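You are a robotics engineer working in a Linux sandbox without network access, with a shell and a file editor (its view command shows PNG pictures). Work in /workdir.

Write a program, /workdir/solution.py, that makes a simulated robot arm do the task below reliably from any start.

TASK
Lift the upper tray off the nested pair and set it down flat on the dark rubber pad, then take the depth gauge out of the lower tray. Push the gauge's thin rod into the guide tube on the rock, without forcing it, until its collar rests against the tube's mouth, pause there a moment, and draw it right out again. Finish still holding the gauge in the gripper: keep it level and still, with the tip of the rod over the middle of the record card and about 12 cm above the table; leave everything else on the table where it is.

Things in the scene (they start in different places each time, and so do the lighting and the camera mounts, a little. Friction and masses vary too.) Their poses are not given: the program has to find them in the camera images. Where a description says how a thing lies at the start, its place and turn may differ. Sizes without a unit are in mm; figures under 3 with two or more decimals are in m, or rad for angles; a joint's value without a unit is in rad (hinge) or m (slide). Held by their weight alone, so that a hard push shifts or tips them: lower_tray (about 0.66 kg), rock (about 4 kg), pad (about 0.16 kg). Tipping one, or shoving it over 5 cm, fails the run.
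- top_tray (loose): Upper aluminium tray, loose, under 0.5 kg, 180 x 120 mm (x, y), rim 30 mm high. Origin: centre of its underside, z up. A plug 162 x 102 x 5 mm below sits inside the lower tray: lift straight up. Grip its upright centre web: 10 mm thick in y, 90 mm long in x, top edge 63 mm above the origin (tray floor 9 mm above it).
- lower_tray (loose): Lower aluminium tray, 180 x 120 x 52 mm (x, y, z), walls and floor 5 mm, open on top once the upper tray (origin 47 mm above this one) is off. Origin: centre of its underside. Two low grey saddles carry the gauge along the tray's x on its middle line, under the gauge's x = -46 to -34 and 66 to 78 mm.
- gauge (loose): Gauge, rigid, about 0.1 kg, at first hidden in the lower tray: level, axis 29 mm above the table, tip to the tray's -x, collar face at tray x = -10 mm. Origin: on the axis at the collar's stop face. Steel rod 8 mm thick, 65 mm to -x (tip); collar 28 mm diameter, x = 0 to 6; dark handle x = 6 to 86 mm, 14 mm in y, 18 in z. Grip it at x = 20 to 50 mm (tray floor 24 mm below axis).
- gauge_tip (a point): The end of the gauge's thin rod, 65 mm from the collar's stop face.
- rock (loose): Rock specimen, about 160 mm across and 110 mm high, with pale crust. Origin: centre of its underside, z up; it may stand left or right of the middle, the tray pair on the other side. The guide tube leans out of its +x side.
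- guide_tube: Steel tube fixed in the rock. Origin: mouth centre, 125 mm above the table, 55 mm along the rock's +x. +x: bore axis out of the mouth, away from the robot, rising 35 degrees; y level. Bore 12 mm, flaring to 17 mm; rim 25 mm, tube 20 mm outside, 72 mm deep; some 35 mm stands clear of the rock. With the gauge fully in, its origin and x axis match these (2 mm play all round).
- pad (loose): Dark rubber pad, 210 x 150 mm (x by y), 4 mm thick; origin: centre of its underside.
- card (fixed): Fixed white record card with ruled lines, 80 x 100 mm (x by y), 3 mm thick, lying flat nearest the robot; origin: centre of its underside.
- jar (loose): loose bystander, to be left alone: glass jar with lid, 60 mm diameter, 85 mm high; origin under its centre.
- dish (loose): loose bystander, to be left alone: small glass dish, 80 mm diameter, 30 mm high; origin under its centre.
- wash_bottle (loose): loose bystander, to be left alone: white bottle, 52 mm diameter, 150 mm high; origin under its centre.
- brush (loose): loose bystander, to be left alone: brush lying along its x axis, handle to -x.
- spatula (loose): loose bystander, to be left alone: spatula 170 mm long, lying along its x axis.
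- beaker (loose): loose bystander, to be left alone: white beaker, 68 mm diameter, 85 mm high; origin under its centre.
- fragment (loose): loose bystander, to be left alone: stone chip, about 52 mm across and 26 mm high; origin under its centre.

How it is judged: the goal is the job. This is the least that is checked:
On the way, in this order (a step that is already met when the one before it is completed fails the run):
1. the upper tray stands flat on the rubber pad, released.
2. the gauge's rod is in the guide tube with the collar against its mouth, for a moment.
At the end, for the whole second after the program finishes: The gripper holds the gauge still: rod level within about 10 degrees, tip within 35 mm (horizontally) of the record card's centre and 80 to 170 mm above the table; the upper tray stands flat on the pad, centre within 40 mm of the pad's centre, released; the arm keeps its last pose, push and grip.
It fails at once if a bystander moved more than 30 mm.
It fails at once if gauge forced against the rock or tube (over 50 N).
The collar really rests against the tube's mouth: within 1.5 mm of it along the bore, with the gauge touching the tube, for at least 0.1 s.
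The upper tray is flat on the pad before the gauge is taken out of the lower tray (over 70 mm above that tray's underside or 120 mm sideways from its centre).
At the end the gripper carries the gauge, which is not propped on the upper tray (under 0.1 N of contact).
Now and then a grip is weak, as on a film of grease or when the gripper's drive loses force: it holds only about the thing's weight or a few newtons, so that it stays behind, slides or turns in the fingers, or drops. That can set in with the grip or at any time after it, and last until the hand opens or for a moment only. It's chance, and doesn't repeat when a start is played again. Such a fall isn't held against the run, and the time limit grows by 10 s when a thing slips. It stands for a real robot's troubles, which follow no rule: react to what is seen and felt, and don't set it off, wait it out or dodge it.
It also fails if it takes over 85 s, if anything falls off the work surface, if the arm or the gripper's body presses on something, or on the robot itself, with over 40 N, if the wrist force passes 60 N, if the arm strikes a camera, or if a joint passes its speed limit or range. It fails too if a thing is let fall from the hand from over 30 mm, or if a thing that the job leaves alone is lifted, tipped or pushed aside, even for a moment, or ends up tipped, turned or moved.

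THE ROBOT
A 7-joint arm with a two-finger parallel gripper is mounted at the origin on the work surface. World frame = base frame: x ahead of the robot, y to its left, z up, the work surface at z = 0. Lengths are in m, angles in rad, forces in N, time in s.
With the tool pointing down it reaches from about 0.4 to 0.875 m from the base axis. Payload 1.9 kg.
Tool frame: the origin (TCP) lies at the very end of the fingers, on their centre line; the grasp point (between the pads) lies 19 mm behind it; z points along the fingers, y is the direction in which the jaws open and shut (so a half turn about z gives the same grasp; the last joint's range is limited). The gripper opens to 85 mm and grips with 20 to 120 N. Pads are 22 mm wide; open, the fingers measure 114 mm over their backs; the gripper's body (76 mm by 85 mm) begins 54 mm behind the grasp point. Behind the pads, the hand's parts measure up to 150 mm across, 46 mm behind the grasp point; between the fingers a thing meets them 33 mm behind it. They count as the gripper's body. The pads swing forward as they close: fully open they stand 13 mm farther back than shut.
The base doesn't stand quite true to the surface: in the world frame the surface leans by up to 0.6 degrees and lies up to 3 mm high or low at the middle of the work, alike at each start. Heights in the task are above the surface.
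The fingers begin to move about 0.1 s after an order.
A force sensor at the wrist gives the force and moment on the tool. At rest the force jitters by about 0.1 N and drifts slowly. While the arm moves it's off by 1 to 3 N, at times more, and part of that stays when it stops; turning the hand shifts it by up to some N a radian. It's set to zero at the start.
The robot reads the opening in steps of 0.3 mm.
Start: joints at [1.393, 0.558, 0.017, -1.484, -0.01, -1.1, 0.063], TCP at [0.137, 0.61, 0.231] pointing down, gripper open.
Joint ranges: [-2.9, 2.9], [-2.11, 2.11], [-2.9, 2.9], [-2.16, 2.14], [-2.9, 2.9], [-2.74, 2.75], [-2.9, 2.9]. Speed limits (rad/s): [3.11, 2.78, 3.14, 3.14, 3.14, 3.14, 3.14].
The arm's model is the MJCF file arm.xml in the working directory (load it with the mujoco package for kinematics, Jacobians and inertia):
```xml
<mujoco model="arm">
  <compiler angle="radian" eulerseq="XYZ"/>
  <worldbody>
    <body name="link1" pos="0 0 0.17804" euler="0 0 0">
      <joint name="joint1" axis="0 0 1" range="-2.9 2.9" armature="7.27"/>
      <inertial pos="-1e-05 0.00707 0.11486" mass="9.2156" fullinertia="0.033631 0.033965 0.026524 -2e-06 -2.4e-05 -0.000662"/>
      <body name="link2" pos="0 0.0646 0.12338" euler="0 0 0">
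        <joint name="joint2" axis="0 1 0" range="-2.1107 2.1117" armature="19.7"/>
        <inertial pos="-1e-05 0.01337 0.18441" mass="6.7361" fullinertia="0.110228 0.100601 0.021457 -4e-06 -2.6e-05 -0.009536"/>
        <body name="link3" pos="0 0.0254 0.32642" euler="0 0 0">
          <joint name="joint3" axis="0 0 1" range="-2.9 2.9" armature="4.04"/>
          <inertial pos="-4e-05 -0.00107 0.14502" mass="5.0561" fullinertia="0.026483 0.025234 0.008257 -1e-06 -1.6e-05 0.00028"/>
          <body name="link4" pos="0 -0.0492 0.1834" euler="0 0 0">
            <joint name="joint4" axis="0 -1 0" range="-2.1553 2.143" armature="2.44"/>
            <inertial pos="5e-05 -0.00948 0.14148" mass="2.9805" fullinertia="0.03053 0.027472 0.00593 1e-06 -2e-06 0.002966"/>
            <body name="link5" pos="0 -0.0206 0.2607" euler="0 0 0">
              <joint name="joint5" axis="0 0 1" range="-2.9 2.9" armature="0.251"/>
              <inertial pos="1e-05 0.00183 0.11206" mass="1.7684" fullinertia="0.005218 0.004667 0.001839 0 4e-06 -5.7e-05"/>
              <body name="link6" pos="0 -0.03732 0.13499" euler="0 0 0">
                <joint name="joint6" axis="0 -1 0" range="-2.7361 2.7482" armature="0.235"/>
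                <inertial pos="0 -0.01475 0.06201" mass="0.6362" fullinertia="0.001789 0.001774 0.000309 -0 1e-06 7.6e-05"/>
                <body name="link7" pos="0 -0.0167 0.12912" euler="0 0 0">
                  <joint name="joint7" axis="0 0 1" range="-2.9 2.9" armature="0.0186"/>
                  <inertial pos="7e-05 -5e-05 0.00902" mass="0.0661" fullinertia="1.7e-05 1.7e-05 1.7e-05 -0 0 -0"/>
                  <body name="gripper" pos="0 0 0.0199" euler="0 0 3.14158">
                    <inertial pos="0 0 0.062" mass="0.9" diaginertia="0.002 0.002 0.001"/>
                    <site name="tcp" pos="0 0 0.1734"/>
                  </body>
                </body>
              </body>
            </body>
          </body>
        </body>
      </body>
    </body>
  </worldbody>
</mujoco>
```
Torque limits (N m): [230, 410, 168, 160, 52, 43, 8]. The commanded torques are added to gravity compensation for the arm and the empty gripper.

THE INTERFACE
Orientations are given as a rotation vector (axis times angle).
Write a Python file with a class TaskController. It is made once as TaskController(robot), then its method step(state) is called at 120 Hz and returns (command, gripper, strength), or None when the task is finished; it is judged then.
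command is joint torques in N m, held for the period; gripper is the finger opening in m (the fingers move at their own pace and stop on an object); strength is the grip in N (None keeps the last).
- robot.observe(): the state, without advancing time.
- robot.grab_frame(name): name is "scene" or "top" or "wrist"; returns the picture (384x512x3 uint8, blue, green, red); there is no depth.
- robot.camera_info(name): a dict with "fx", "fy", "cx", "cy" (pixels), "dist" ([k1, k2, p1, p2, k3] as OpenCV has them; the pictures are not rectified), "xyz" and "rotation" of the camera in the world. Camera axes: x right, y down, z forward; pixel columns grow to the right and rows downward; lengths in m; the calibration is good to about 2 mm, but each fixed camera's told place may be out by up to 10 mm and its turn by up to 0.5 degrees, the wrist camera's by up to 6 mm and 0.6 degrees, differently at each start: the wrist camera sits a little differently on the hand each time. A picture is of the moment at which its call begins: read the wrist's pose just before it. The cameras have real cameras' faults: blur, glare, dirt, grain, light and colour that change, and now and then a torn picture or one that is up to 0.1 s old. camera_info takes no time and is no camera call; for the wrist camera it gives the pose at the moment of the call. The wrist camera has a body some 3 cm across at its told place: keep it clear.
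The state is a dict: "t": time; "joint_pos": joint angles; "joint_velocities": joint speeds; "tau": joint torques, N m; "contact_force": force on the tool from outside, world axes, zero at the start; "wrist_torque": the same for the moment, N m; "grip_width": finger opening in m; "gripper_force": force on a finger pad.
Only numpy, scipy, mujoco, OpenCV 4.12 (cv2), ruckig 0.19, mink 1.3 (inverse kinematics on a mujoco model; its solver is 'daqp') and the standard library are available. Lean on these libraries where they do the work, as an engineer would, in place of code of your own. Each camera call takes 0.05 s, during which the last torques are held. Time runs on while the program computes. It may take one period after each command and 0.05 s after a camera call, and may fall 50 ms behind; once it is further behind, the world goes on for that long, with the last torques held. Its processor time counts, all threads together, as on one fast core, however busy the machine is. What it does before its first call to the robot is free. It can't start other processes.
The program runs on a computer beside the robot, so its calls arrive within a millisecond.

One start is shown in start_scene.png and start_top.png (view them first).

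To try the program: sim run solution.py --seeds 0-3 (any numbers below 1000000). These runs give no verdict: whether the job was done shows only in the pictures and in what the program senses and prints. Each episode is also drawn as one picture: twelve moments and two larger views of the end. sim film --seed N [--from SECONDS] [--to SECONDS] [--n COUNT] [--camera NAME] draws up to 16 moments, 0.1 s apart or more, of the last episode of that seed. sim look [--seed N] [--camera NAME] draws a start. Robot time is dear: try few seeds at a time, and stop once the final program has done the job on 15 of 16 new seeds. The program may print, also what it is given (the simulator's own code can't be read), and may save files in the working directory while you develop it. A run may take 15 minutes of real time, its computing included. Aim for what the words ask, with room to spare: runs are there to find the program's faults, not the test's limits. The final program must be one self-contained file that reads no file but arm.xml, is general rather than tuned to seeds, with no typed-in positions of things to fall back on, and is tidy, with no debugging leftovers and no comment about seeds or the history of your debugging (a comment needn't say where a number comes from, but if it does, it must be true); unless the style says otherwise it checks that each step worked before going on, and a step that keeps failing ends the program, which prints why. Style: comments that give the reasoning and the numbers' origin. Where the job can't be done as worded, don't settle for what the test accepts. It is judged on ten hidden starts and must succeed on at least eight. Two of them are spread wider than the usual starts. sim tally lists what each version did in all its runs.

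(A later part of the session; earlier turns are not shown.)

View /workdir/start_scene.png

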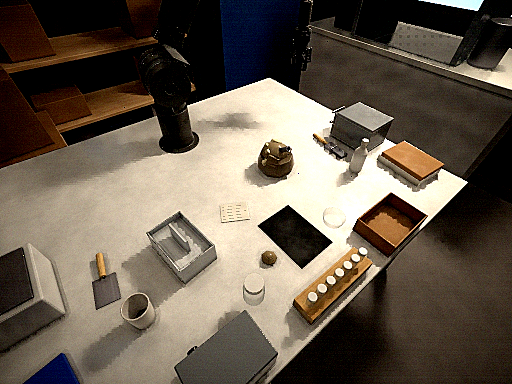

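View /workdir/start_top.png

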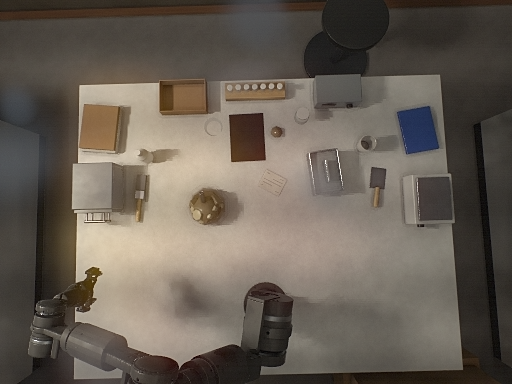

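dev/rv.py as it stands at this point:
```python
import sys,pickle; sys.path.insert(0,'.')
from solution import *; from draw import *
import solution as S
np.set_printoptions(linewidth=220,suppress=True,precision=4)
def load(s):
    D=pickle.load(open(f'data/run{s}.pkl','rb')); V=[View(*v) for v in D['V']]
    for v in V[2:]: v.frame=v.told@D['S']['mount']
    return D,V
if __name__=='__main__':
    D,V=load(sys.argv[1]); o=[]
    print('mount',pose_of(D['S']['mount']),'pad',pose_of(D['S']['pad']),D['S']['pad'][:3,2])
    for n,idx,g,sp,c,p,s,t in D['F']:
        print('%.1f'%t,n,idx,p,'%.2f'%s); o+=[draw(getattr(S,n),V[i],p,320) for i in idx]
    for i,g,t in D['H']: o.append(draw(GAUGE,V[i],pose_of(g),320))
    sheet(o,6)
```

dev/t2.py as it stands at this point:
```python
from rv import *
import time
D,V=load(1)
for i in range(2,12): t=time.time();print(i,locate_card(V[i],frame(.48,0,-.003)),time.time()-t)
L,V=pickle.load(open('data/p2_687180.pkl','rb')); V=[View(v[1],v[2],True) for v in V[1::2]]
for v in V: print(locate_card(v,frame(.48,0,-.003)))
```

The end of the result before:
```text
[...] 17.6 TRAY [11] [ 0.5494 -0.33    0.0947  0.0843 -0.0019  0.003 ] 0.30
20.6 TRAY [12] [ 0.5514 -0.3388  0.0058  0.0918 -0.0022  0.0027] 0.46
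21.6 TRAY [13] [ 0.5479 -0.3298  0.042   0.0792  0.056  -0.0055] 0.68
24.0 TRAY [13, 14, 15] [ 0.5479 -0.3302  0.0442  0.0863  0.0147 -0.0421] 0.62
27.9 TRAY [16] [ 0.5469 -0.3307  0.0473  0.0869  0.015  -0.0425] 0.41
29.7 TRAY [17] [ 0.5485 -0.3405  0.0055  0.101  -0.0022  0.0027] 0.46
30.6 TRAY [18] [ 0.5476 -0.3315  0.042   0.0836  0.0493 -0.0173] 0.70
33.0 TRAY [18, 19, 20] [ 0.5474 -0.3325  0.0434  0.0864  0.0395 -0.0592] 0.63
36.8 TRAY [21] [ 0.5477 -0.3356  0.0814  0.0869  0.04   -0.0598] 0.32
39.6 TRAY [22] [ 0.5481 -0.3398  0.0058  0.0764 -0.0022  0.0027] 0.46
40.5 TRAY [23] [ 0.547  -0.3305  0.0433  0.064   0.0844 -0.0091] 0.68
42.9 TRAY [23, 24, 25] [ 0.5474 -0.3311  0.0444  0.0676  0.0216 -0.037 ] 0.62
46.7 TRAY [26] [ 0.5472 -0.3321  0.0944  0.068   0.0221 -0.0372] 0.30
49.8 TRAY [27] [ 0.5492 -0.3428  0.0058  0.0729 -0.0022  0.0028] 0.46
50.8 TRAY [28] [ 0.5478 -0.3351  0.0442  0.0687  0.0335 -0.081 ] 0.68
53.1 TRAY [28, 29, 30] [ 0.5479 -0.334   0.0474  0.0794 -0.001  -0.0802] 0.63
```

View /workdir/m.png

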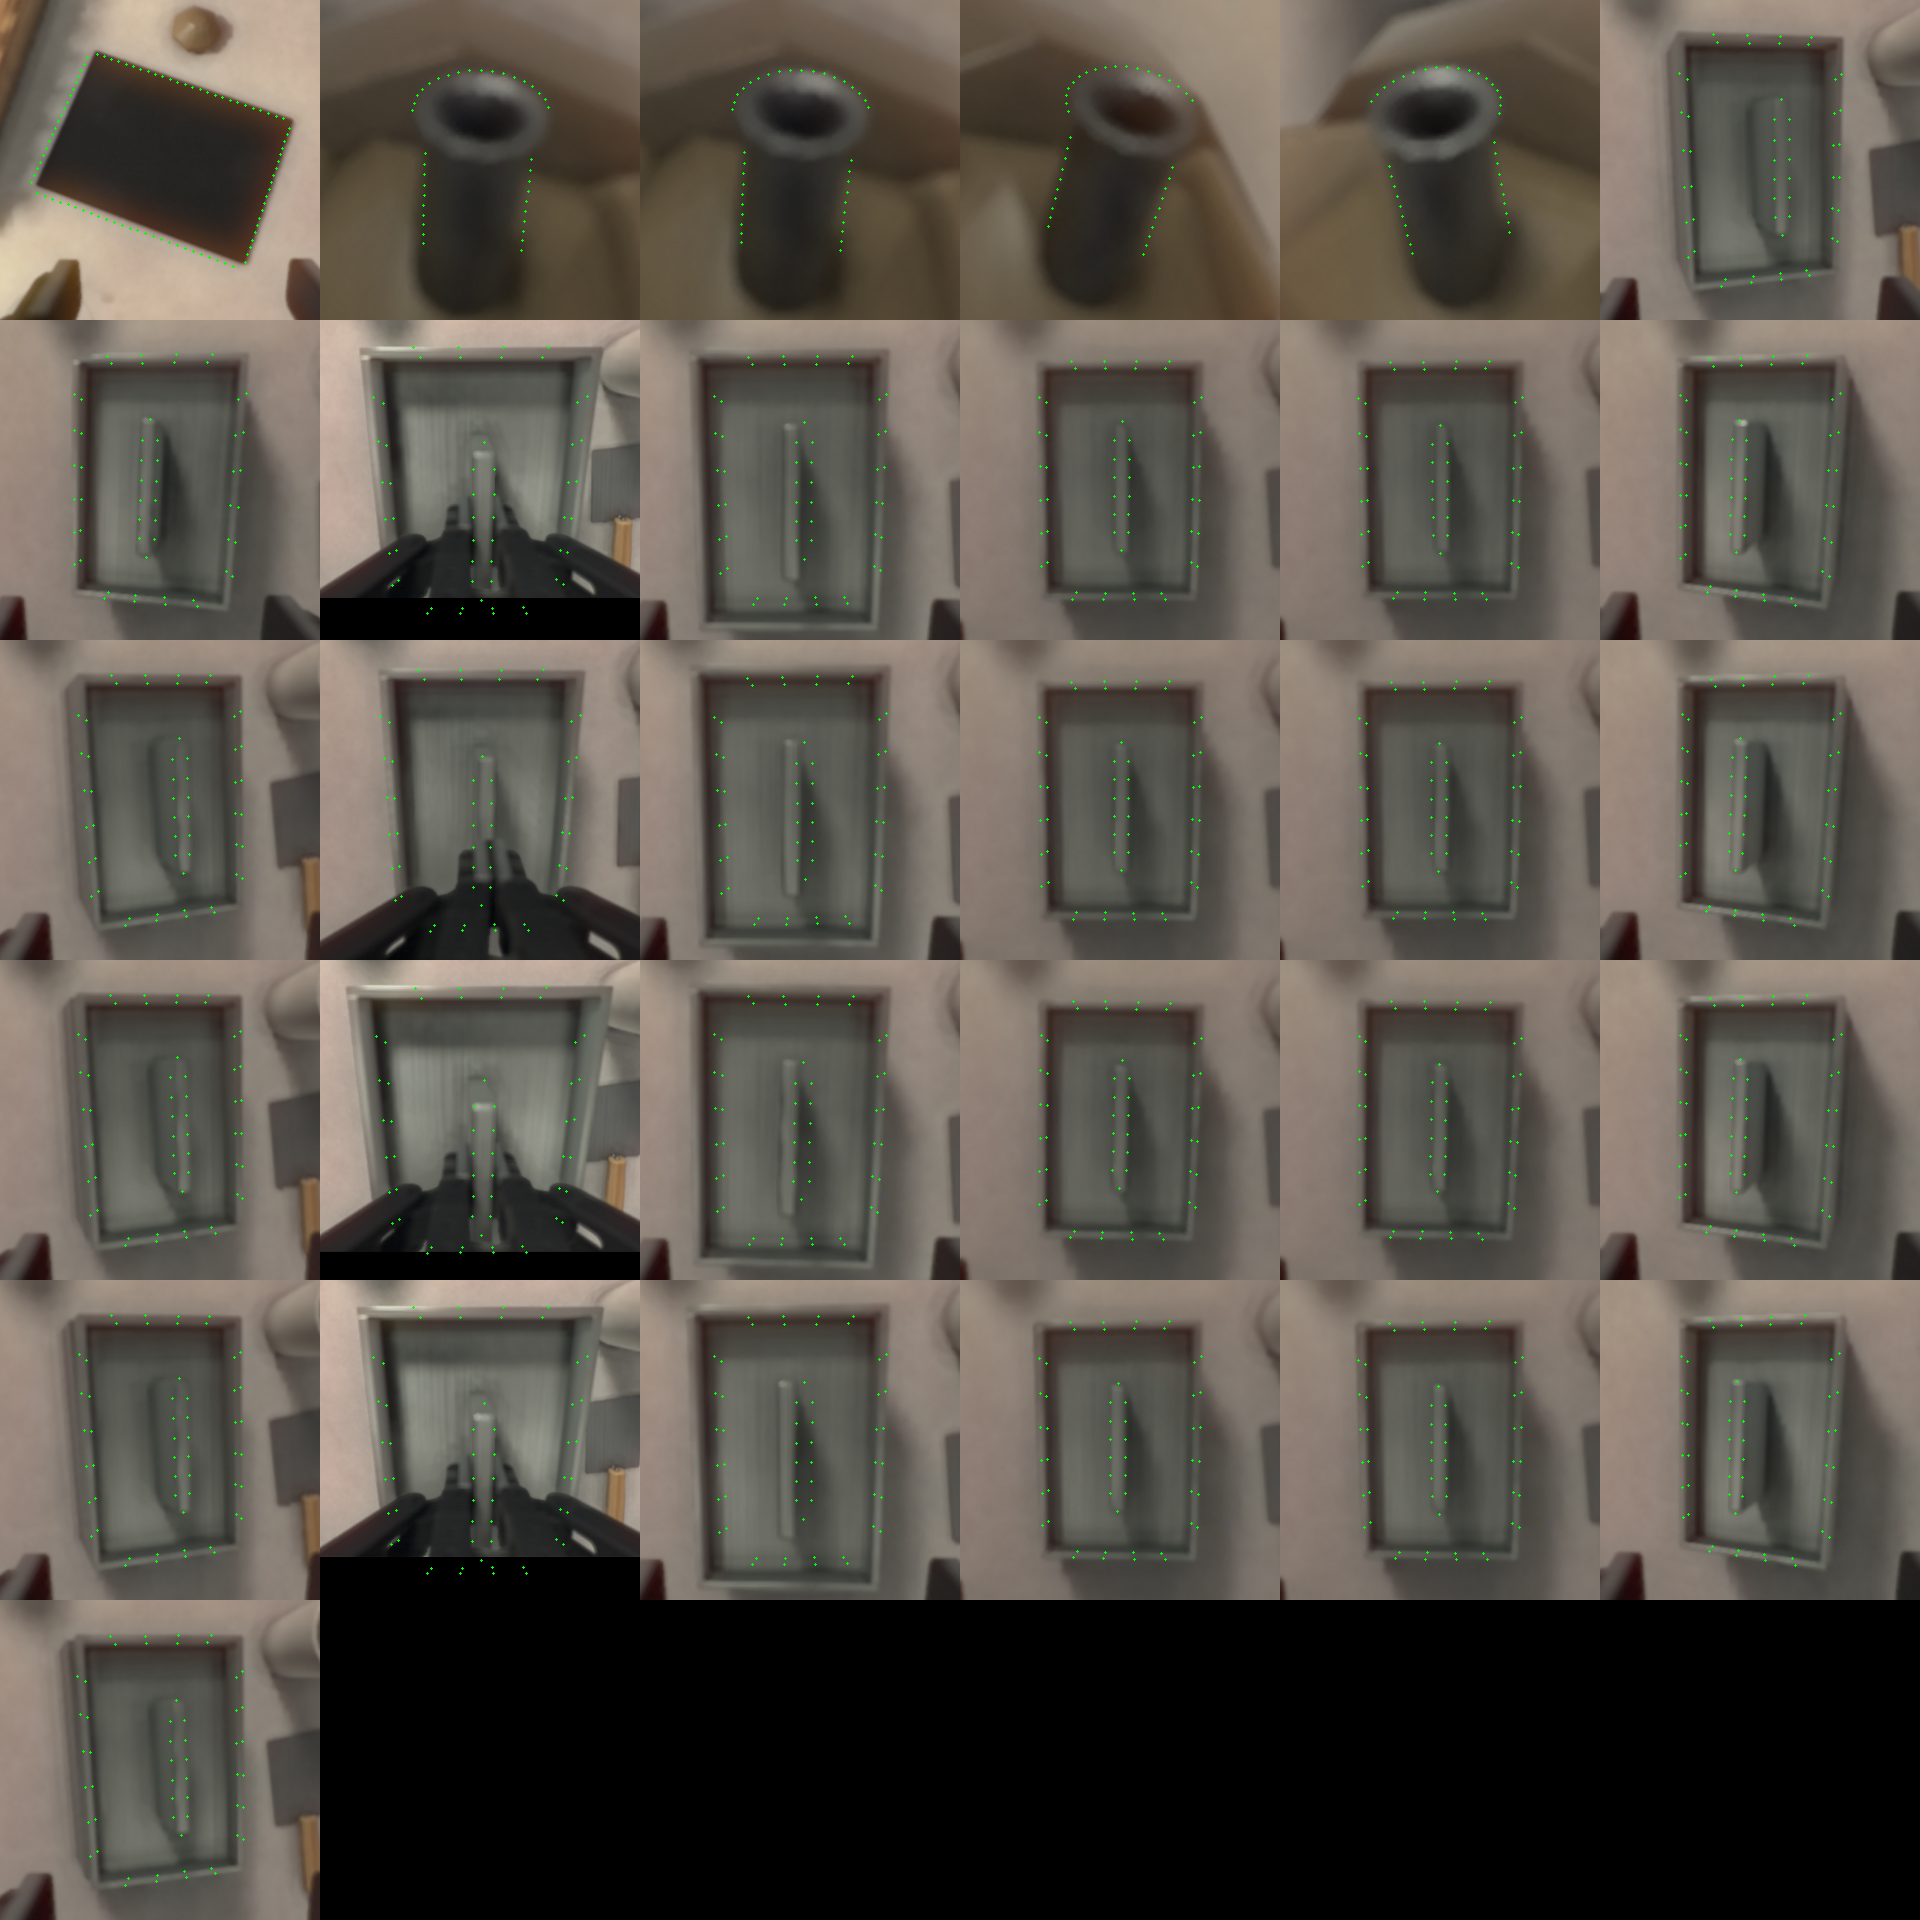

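```bash
cd /workdir; cat > dev/lg.py <<'E'
import pickle,sys,numpy as np
np.set_printoptions(linewidth=220,suppress=True,formatter={'float':lambda x:'%6.1f'%x})
L=pickle.load(open(f'data/run{sys.argv[1]}.pkl','rb'))['L']; a,b,k=float(sys.argv[2]),float(sys.argv[3]),int(sys.argv[4])
for r in L[(L[:,0]>a)&(L[:,0]<b)][::k]: print('%.2f'%r[0],'F',r[8:11],'M',r[11:14]*10,'w %.1f g %.0f'%(r[14]*1e3,r[15]),'p',r[16:19]*1e3,'rel',r[19:22]*1e3,r[22:24]*57.3)
E
python dev/lg.py 1 15.5 17.5 10; python dev/lg.py 1 25.6 28 8; python - <<'E'
import pickle,numpy as np
L=pickle.load(open('data/run1.pkl','rb'))['L']; f=np.linalg.norm(L[:,31:34],axis=1); print(L[f>14,0].round(1))
E
cp data/run1.pkl data/run901.pkl
cat > dev/t2.py <<'E'
from rv import *
D,V=load(901)
L,W=pickle.load(open('data/p2_687180.pkl','rb')); W=[View(v[1],v[2],True) for v in W[1::2]]
for v in W: v.frame=v.told@frame(-0.0044,-0.0024,-0.006,0.0056,0.0118,-0.0014)
class T2(Model):
    def __init__(s,w):
        super().__init__()
        s.rectangle("abcd",(0.180,0.120),TRAY_RIM,(3,4),False)
        s.rectangle("abcd",(0.18-2*w,0.12-2*w),TRAY_RIM,(6,8),True)
        s.line('w1',(.045,-.005,WEB_TOP),(-.045,-.005,WEB_TOP),6,True)
        s.line('w1',(-.045,.005,WEB_TOP),(.045,.005,WEB_TOP),6,True)
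for m in (TRAY,T2(.003),T2(.004),T2(.005)):
    print()
    for n,idx,g,sp,c,p,s,t in D['F'][3:12]+[D['F'][-1]]:
        if c>500: print(idx,*locate(m,[V[i] for i in idx],g,sp,c))
    print(*locate(m,W[7:9],[.45,.29,.04,-.46,0,0],[.03,.03,.03,.15,.4,.5],30000))
    print(*locate(m,W[12:13],[.66,.09,.02,0,0,0],[.03,.03,.03,.15,.4,.5],30000))
E
python dev/t2.py
```

```text
15.51 F [   0.2   -0.1    0.1] M [  -0.0   -0.0   -0.1] w 44.9 g 0 p [ 548.2 -329.6  101.7] rel [   0.0    0.0    0.0] [   0.0    0.0]
15.59 F [  -0.5   -0.0   -0.3] M [   0.0    0.0    0.0] w 44.9 g 0 p [ 548.2 -329.6   96.0] rel [   0.0    0.0    0.0] [   0.0    0.0]
15.68 F [  -0.6    0.3   -0.5] M [  -0.1   -0.0   -0.0] w 44.9 g 0 p [ 548.3 -329.6   90.1] rel [   0.0    0.0    0.0] [   0.0    0.0]
15.76 F [  -0.1    0.7   -1.0] M [  -0.0    0.0    0.0] w 44.9 g 0 p [ 548.3 -329.7   84.3] rel [   0.0    0.0    0.0] [   0.0    0.0]
15.84 F [   0.0   -0.2   -0.6] M [  -0.0   -0.0    0.0] w 44.9 g 0 p [ 548.3 -329.7   78.5] rel [   0.0    0.0    0.0] [   0.0    0.0]
15.93 F [   0.1   -0.1   -0.7] M [   0.1    0.0   -0.0] w 44.9 g 0 p [ 548.2 -329.6   74.2] rel [   0.0    0.0    0.0] [   0.0    0.0]
16.01 F [   0.0   -0.4   -0.0] M [  -0.1   -0.0   -0.0] w 44.9 g 0 p [ 548.3 -329.7   72.8] rel [   0.0    0.0    0.0] [   0.0    0.0]
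16.09 F [  -0.3   -0.4   -0.2] M [   0.0   -0.1   -0.0] w 44.9 g 0 p [ 548.3 -329.6   72.2] rel [   0.0    0.0    0.0] [   0.0    0.0]
16.18 F [  -0.1   -0.2    0.1] M [  -0.0    0.0   -0.1] w 44.9 g 0 p [ 548.3 -329.7   72.1] rel [   0.0    0.0    0.0] [   0.0    0.0]
16.26 F [  -0.1   -0.2   -0.0] M [  -0.0    0.0   -0.1] w 41.4 g 0 p [ 548.3 -329.7   72.1] rel [   0.0    0.0    0.0] [   0.0    0.0]
16.34 F [  -0.0   -0.2   -0.0] M [  -0.1   -0.0   -0.1] w 29.3 g 0 p [ 548.3 -329.7   72.1] rel [   0.0    0.0    0.0] [   0.0    0.0]
16.43 F [  -0.0   -0.2   -0.0] M [  -0.0    0.0   -0.1] w 16.6 g 0 p [ 548.3 -329.6   72.1] rel [   0.0    0.0    0.0] [   0.0    0.0]
16.51 F [  -1.0   -0.0    8.2] M [  -0.7    1.2   -0.3] w 9.2 g 71 p [ 548.4 -329.6   72.2] rel [   0.0    0.0    0.0] [   0.0    0.0]
16.59 F [  -0.2   -0.0    0.1] M [  -1.4    0.3   -0.2] w 9.2 g 69 p [ 548.4 -329.6   72.3] rel [   0.0    0.0    0.0] [   0.0    0.0]
16.68 F [  -0.1    0.1   -0.3] M [  -1.0    0.1   -0.2] w 9.2 g 69 p [ 548.4 -329.6   72.3] rel [   0.0    0.0    0.0] [   0.0    0.0]
16.76 F [  -0.1    0.1   -0.3] M [  -1.0    0.1   -0.1] w 9.2 g 69 p [ 548.4 -329.6   72.3] rel [   0.0    0.0    0.0] [   0.0    0.0]
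16.84 F [   0.4    0.1   -4.1] M [  -0.2   -0.2   -0.0] w 9.2 g 69 p [ 548.5 -329.7   74.1] rel [   0.0    0.0    0.0] [   0.0    0.0]
16.93 F [   0.7   -0.2   -3.9] M [   0.1    0.3    0.0] w 9.2 g 69 p [ 547.8 -329.3   80.4] rel [   0.0    0.0    0.0] [   0.0    0.0]
17.01 F [  -0.0   -0.3   -2.8] M [  -0.0    0.2   -0.0] w 9.2 g 69 p [ 547.8 -329.2   91.4] rel [   0.0    0.0    0.0] [   0.0    0.0]
17.09 F [  -0.3   -0.1   -3.9] M [   0.0    0.2    0.0] w 9.2 g 69 p [ 547.9 -329.3  104.7] rel [   0.0    0.0    0.0] [   0.0    0.0]
17.18 F [   0.6    0.9   -3.1] M [  -0.0    0.2   -0.1] w 9.2 g 69 p [ 548.0 -329.3  117.4] rel [   0.0    0.0    0.0] [   0.0    0.0]
17.26 F [  -0.2   -0.4   -3.5] M [   0.0    0.2   -0.0] w 9.2 g 69 p [ 548.1 -329.3  126.8] rel [   0.0    0.0    0.0] [   0.0    0.0]
17.34 F [   0.1   -0.7   -3.5] M [   0.0    0.2   -0.0] w 9.2 g 69 p [ 548.1 -329.4  131.8] rel [   0.0    0.0    0.0] [   0.0    0.0]
17.43 F [   0.0   -0.3   -3.3] M [  -0.0    0.2   -0.0] w 9.2 g 69 p [ 548.1 -329.3  132.7] rel [   0.0    0.0    0.0] [   0.0    0.0]
25.61 F [  -0.1   -0.5   -0.2] M [  -0.3    0.1   -0.1] w 44.9 g 0 p [ 548.7 -326.9  119.5] rel [   0.0    0.0    0.0] [   0.0    0.0]
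25.68 F [   0.4   -0.5   -0.4] M [   0.0   -0.0    0.0] w 44.9 g 0 p [ 548.9 -326.9  114.6] rel [   0.0    0.0    0.0] [   0.0    0.0]
25.74 F [   0.3   -1.2   -0.7] M [  -0.1    0.0   -0.1] w 44.9 g 0 p [ 548.8 -327.2  109.7] rel [   0.0    0.0    0.0] [   0.0    0.0]
25.81 F [  -0.5   -0.0   -0.7] M [  -0.1   -0.0   -0.1] w 44.9 g 0 p [ 548.8 -327.3  104.9] rel [   0.0    0.0    0.0] [   0.0    0.0]
25.88 F [   0.6    0.2    0.1] M [  -0.0   -0.1   -0.1] w 44.9 g 0 p [ 548.8 -327.4  100.2] rel [   0.0    0.0    0.0] [   0.0    0.0]
25.94 F [   0.5   -0.0    0.1] M [  -0.0   -0.0   -0.1] w 44.9 g 0 p [ 548.7 -327.5   95.5] rel [   0.0    0.0    0.0] [   0.0    0.0]
26.01 F [  -0.3   -0.0    0.3] M [  -0.0    0.0   -0.1] w 44.9 g 0 p [ 548.6 -327.6   90.8] rel [   0.0    0.0    0.0] [   0.0    0.0]
26.07 F [   1.4   -0.1    0.3] M [   0.1   -0.1   -0.1] w 44.9 g 0 p [ 548.5 -328.0   86.2] rel [   0.0    0.0    0.0] [   0.0    0.0]
26.14 F [   0.3   -0.7   -0.3] M [  -0.1    0.0   -0.0] w 44.9 g 0 p [ 548.2 -328.7   81.7] rel [   0.0    0.0    0.0] [   0.0    0.0]
26.21 F [   0.6   -0.1   -0.6] M [  -0.0   -0.1   -0.0] w 44.9 g 0 p [ 548.2 -328.8   77.1] rel [   0.0    0.0    0.0] [   0.0    0.0]
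26.27 F [   0.7   -0.6   -0.7] M [  -0.0   -0.1   -0.0] w 44.9 g 0 p [ 548.2 -328.8   74.3] rel [   0.0    0.0    0.0] [   0.0    0.0]
26.34 F [   0.4   -0.1   -0.4] M [   0.0   -0.1   -0.0] w 44.9 g 0 p [ 548.2 -328.8   73.1] rel [   0.0    0.0    0.0] [   0.0    0.0]
26.41 F [  -0.0   -0.2   -0.4] M [   0.1   -0.0   -0.1] w 44.9 g 0 p [ 548.2 -328.8   72.5] rel [   0.0    0.0    0.0] [   0.0    0.0]
26.48 F [   0.0   -0.1   -0.4] M [   0.0   -0.0   -0.1] w 44.9 g 0 p [ 548.3 -328.9   72.4] rel [   0.0    0.0    0.0] [   0.0    0.0]
26.54 F [   0.0   -0.3   -0.3] M [  -0.0    0.0   -0.1] w 44.9 g 0 p [ 548.3 -328.8   72.4] rel [   0.0    0.0    0.0] [   0.0    0.0]
26.61 F [   0.1   -0.2   -0.3] M [   0.0   -0.0   -0.1] w 40.4 g 0 p [ 548.3 -328.9   72.4] rel [   0.0    0.0    0.0] [   0.0    0.0]
26.68 F [   0.1   -0.3   -0.2] M [  -0.1   -0.0   -0.0] w 30.4 g 0 p [ 548.3 -328.9   72.4] rel [   0.0    0.0    0.0] [   0.0    0.0]
26.74 F [   0.1   -0.3   -0.2] M [   0.0   -0.0   -0.1] w 20.6 g 0 p [ 548.3 -328.8   72.4] rel [   0.0    0.0    0.0] [   0.0    0.0]
26.81 F [  -0.4    0.8    3.2] M [   1.9    0.1   -0.2] w 10.6 g 22 p [ 548.3 -328.9   72.4] rel [   0.0    0.0    0.0] [   0.0    0.0]
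26.88 F [   1.2    3.0   24.7] M [  20.6   -0.3   -0.5] w 9.2 g 68 p [ 548.3 -329.0   73.3] rel [   0.0    0.0    0.0] [   0.0    0.0]
26.94 F [   1.0    2.9   16.7] M [  16.3   -0.5   -0.8] w 9.2 g 68 p [ 548.2 -328.9   73.8] rel [   0.0    0.0    0.0] [   0.0    0.0]
27.01 F [   0.1    2.0    6.7] M [   8.9    0.5   -0.4] w 9.2 g 70 p [ 548.1 -328.9   74.2] rel [   0.0    0.0    0.0] [   0.0    0.0]
27.07 F [   0.2   -0.3    2.9] M [   2.5    0.0   -0.2] w 9.5 g 50 p [ 548.1 -329.0   74.2] rel [   0.0    0.0    0.0] [   0.0    0.0]
27.14 F [   0.0   -0.0   -0.7] M [   2.2    0.1   -0.1] w 9.8 g 11 p [ 548.2 -328.9   74.5] rel [   0.0    0.0    0.0] [   0.0    0.0]
27.21 F [   0.1   -0.1   -1.7] M [   1.4    0.1   -0.0] w 9.8 g 9 p [ 547.9 -328.9   77.1] rel [   0.0    0.0    0.0] [   0.0    0.0]
27.27 F [   0.1    0.2   -1.1] M [   1.9    0.2   -0.0] w 9.8 g 8 p [ 547.9 -328.7   83.1] rel [   0.0    0.0    0.0] [   0.0    0.0]
27.34 F [   0.2   -0.1   -1.2] M [   1.9    0.2   -0.1] w 9.8 g 9 p [ 547.8 -328.9   91.7] rel [   0.0    0.0    0.0] [   0.0    0.0]
27.41 F [   0.1   -0.4   -0.1] M [   0.5    0.0    0.0] w 9.8 g 7 p [ 547.9 -329.3  102.0] rel [   0.0    0.0    0.0] [   0.0    0.0]
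27.48 F [  -0.5    0.6   -1.1] M [   1.5    0.1   -0.0] w 7.7 g 0 p [ 547.8 -329.4  112.3] rel [   0.0    0.0    0.0] [   0.0    0.0]
27.54 F [   0.6   -0.7    0.8] M [   0.1   -0.0   -0.0] w 0.3 g 0 p [ 547.9 -329.6  121.4] rel [   0.0    0.0    0.0] [   0.0    0.0]
27.61 F [   0.5    0.2    0.6] M [   0.0   -0.0   -0.1] w 0.0 g 0 p [ 547.9 -329.8  128.1] rel [   0.0    0.0    0.0] [   0.0    0.0]
27.68 F [   0.5   -0.6    0.4] M [   0.0    0.0   -0.0] w 0.0 g 0 p [ 547.8 -329.9  131.9] rel [   0.0    0.0    0.0] [   0.0    0.0]
27.74 F [  -0.1   -0.4    0.1] M [  -0.1    0.0    0.0] w 0.0 g 0 p [ 548.0 -329.5  133.0] rel [   0.0    0.0    0.0] [   0.0    0.0]
27.81 F [  -0.3   -0.2   -0.1] M [   0.2   -0.0   -0.0] w 0.0 g 0 p [ 548.2 -328.7  132.8] rel [   0.0    0.0    0.0] [   0.0    0.0]
27.88 F [  -0.0   -0.1   -0.2] M [  -0.0    0.1   -0.0] w 0.0 g 0 p [ 548.2 -328.7  132.8] rel [   0.0    0.0    0.0] [   0.0    0.0]
[16.5 16.5 26.8 26.8 26.8 26.8 26.8 26.9 26.9 26.9 26.9 26.9 26.9 26.9
 26.9 26.9 26.9 26.9 35.7 35.7 35.7 35.7 35.7 35.8 35.8 35.8 35.8 35.8
 35.8 35.8 35.8 35.8 35.8 35.8 35.8 35.8 35.9 35.9 35.9 35.9 35.9 35.9
 35.9 35.9 35.9 35.9 38.4 45.6 45.7 45.7 45.7 45.7 45.7 45.7 45.7 45.7
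 45.7 45.7 45.7 45.8]

[9, 10] [ 0.5484 -0.3292  0.0439  0.084  -0.0022  0.0027] 0.5793389
[12] [ 0.5514 -0.3388  0.0058  0.0918 -0.0022  0.0027] 0.4643968
[13] [ 0.5479 -0.3298  0.042   0.0792  0.056  -0.0055] 0.67873406
[13, 14, 15] [ 0.5479 -0.3302  0.0442  0.0863  0.0147 -0.0421] 0.61812615
[17] [ 0.5485 -0.3405  0.0055  0.101  -0.0022  0.0027] 0.4619557
[18] [ 0.5476 -0.3315  0.042   0.0836  0.0493 -0.0173] 0.69572544
[18, 19, 20] [ 0.5474 -0.3325  0.0434  0.0864  0.0395 -0.0592] 0.6285709
[28, 29, 30] [ 0.5479 -0.334   0.0474  0.0794 -0.001  -0.0802] 0.63372743
[ 0.4506  0.2901  0.0464 -0.4663 -0.0772 -0.0354] 0.638363
[ 0.672   0.0909  0.0267  0.0044  0.0618 -0.0635] 0.78643215

[9, 10] [ 0.5484 -0.3288  0.0423  0.0803 -0.0022  0.0027] 0.57539463
[12] [ 0.5634 -0.329   0.002  -0.016  -0.0022  0.0027] 0.18868762
[13] [ 0.5475 -0.3311  0.0296  0.0877  0.0458 -0.016 ] 0.7044234
[13, 14, 15] [ 0.5492 -0.3278  0.044   0.0859 -0.0039  0.021 ] 0.59568715
[17] [ 0.5623 -0.3298  0.0018 -0.0137 -0.0022  0.0027] 0.2166349
[18] [ 0.5471 -0.3315  0.0285  0.0816  0.0088 -0.0006] 0.71796465
[18, 19, 20] [ 0.5494 -0.3296  0.0439  0.0832 -0.0087  0.016 ] 0.6019392
[28, 29, 30] [ 0.55   -0.3314  0.0476  0.0704 -0.0338 -0.0153] 0.60083103
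[ 0.4515  0.2908  0.0424 -0.4638 -0.1147 -0.0119] 0.6405536
[ 0.6738  0.1027  0.0355 -0.0111  0.0283  0.1015] 0.700477

[9, 10] [ 0.5482 -0.3291  0.0432  0.0828 -0.0022  0.0027] 0.6087196
[12] [ 0.5619 -0.328   0.0041 -0.0065 -0.0022  0.0027] 0.18764639
[13] [ 0.5478 -0.3295  0.0401  0.0913  0.0126  0.0015] 0.7171402
[13, 14, 15] [ 0.5479 -0.3291  0.0434  0.087  -0.0107  0.0024] 0.6304344
[17] [ 0.5615 -0.3296  0.0019 -0.0101 -0.0022  0.0027] 0.2201263
[18] [ 0.5473 -0.3318  0.0392  0.0838  0.0257 -0.0183] 0.7288517
[18, 19, 20] [ 0.5478 -0.3305  0.0431  0.0832 -0.0045  0.0025] 0.6395999
[28, 29, 30] [ 0.5481 -0.3328  0.0463  0.0682  0.0021 -0.0359] 0.6446947
[ 0.4512  0.2907  0.0456 -0.4606 -0.1134 -0.0201] 0.6685194
[ 0.6768  0.0935  0.0054 -0.0059  0.0087 -0.0109] 0.7478874

[9, 10] [ 0.548  -0.3292  0.0436  0.0822 -0.0022  0.0027] 0.6058072
[12] [ 0.5612 -0.328   0.0044 -0.0078 -0.0022  0.0027] 0.18502495
[13] [ 0.5475 -0.3297  0.0414  0.0898  0.0717 -0.0023] 0.7132528
[13, 14, 15] [ 0.5476 -0.3302  0.0432  0.0856  0.0366 -0.0139] 0.6352693
[17] [ 0.5612 -0.3299  0.0028 -0.0137 -0.0022  0.0027] 0.21726966
[18] [ 0.5484 -0.3312  0.0443  0.0896 -0.0039 -0.0164] 0.730036
[18, 19, 20] [ 0.5476 -0.331   0.0438  0.0874  0.0169 -0.0049] 0.6472653
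[28, 29, 30] [ 0.5481 -0.3335  0.0468  0.0748  0.0054 -0.0459] 0.65201414
[ 0.451   0.2905  0.0479 -0.4628 -0.0928 -0.0288] 0.6791215
[ 0.6768  0.0934  0.0083 -0.0075  0.0313 -0.0132] 0.7533828
```

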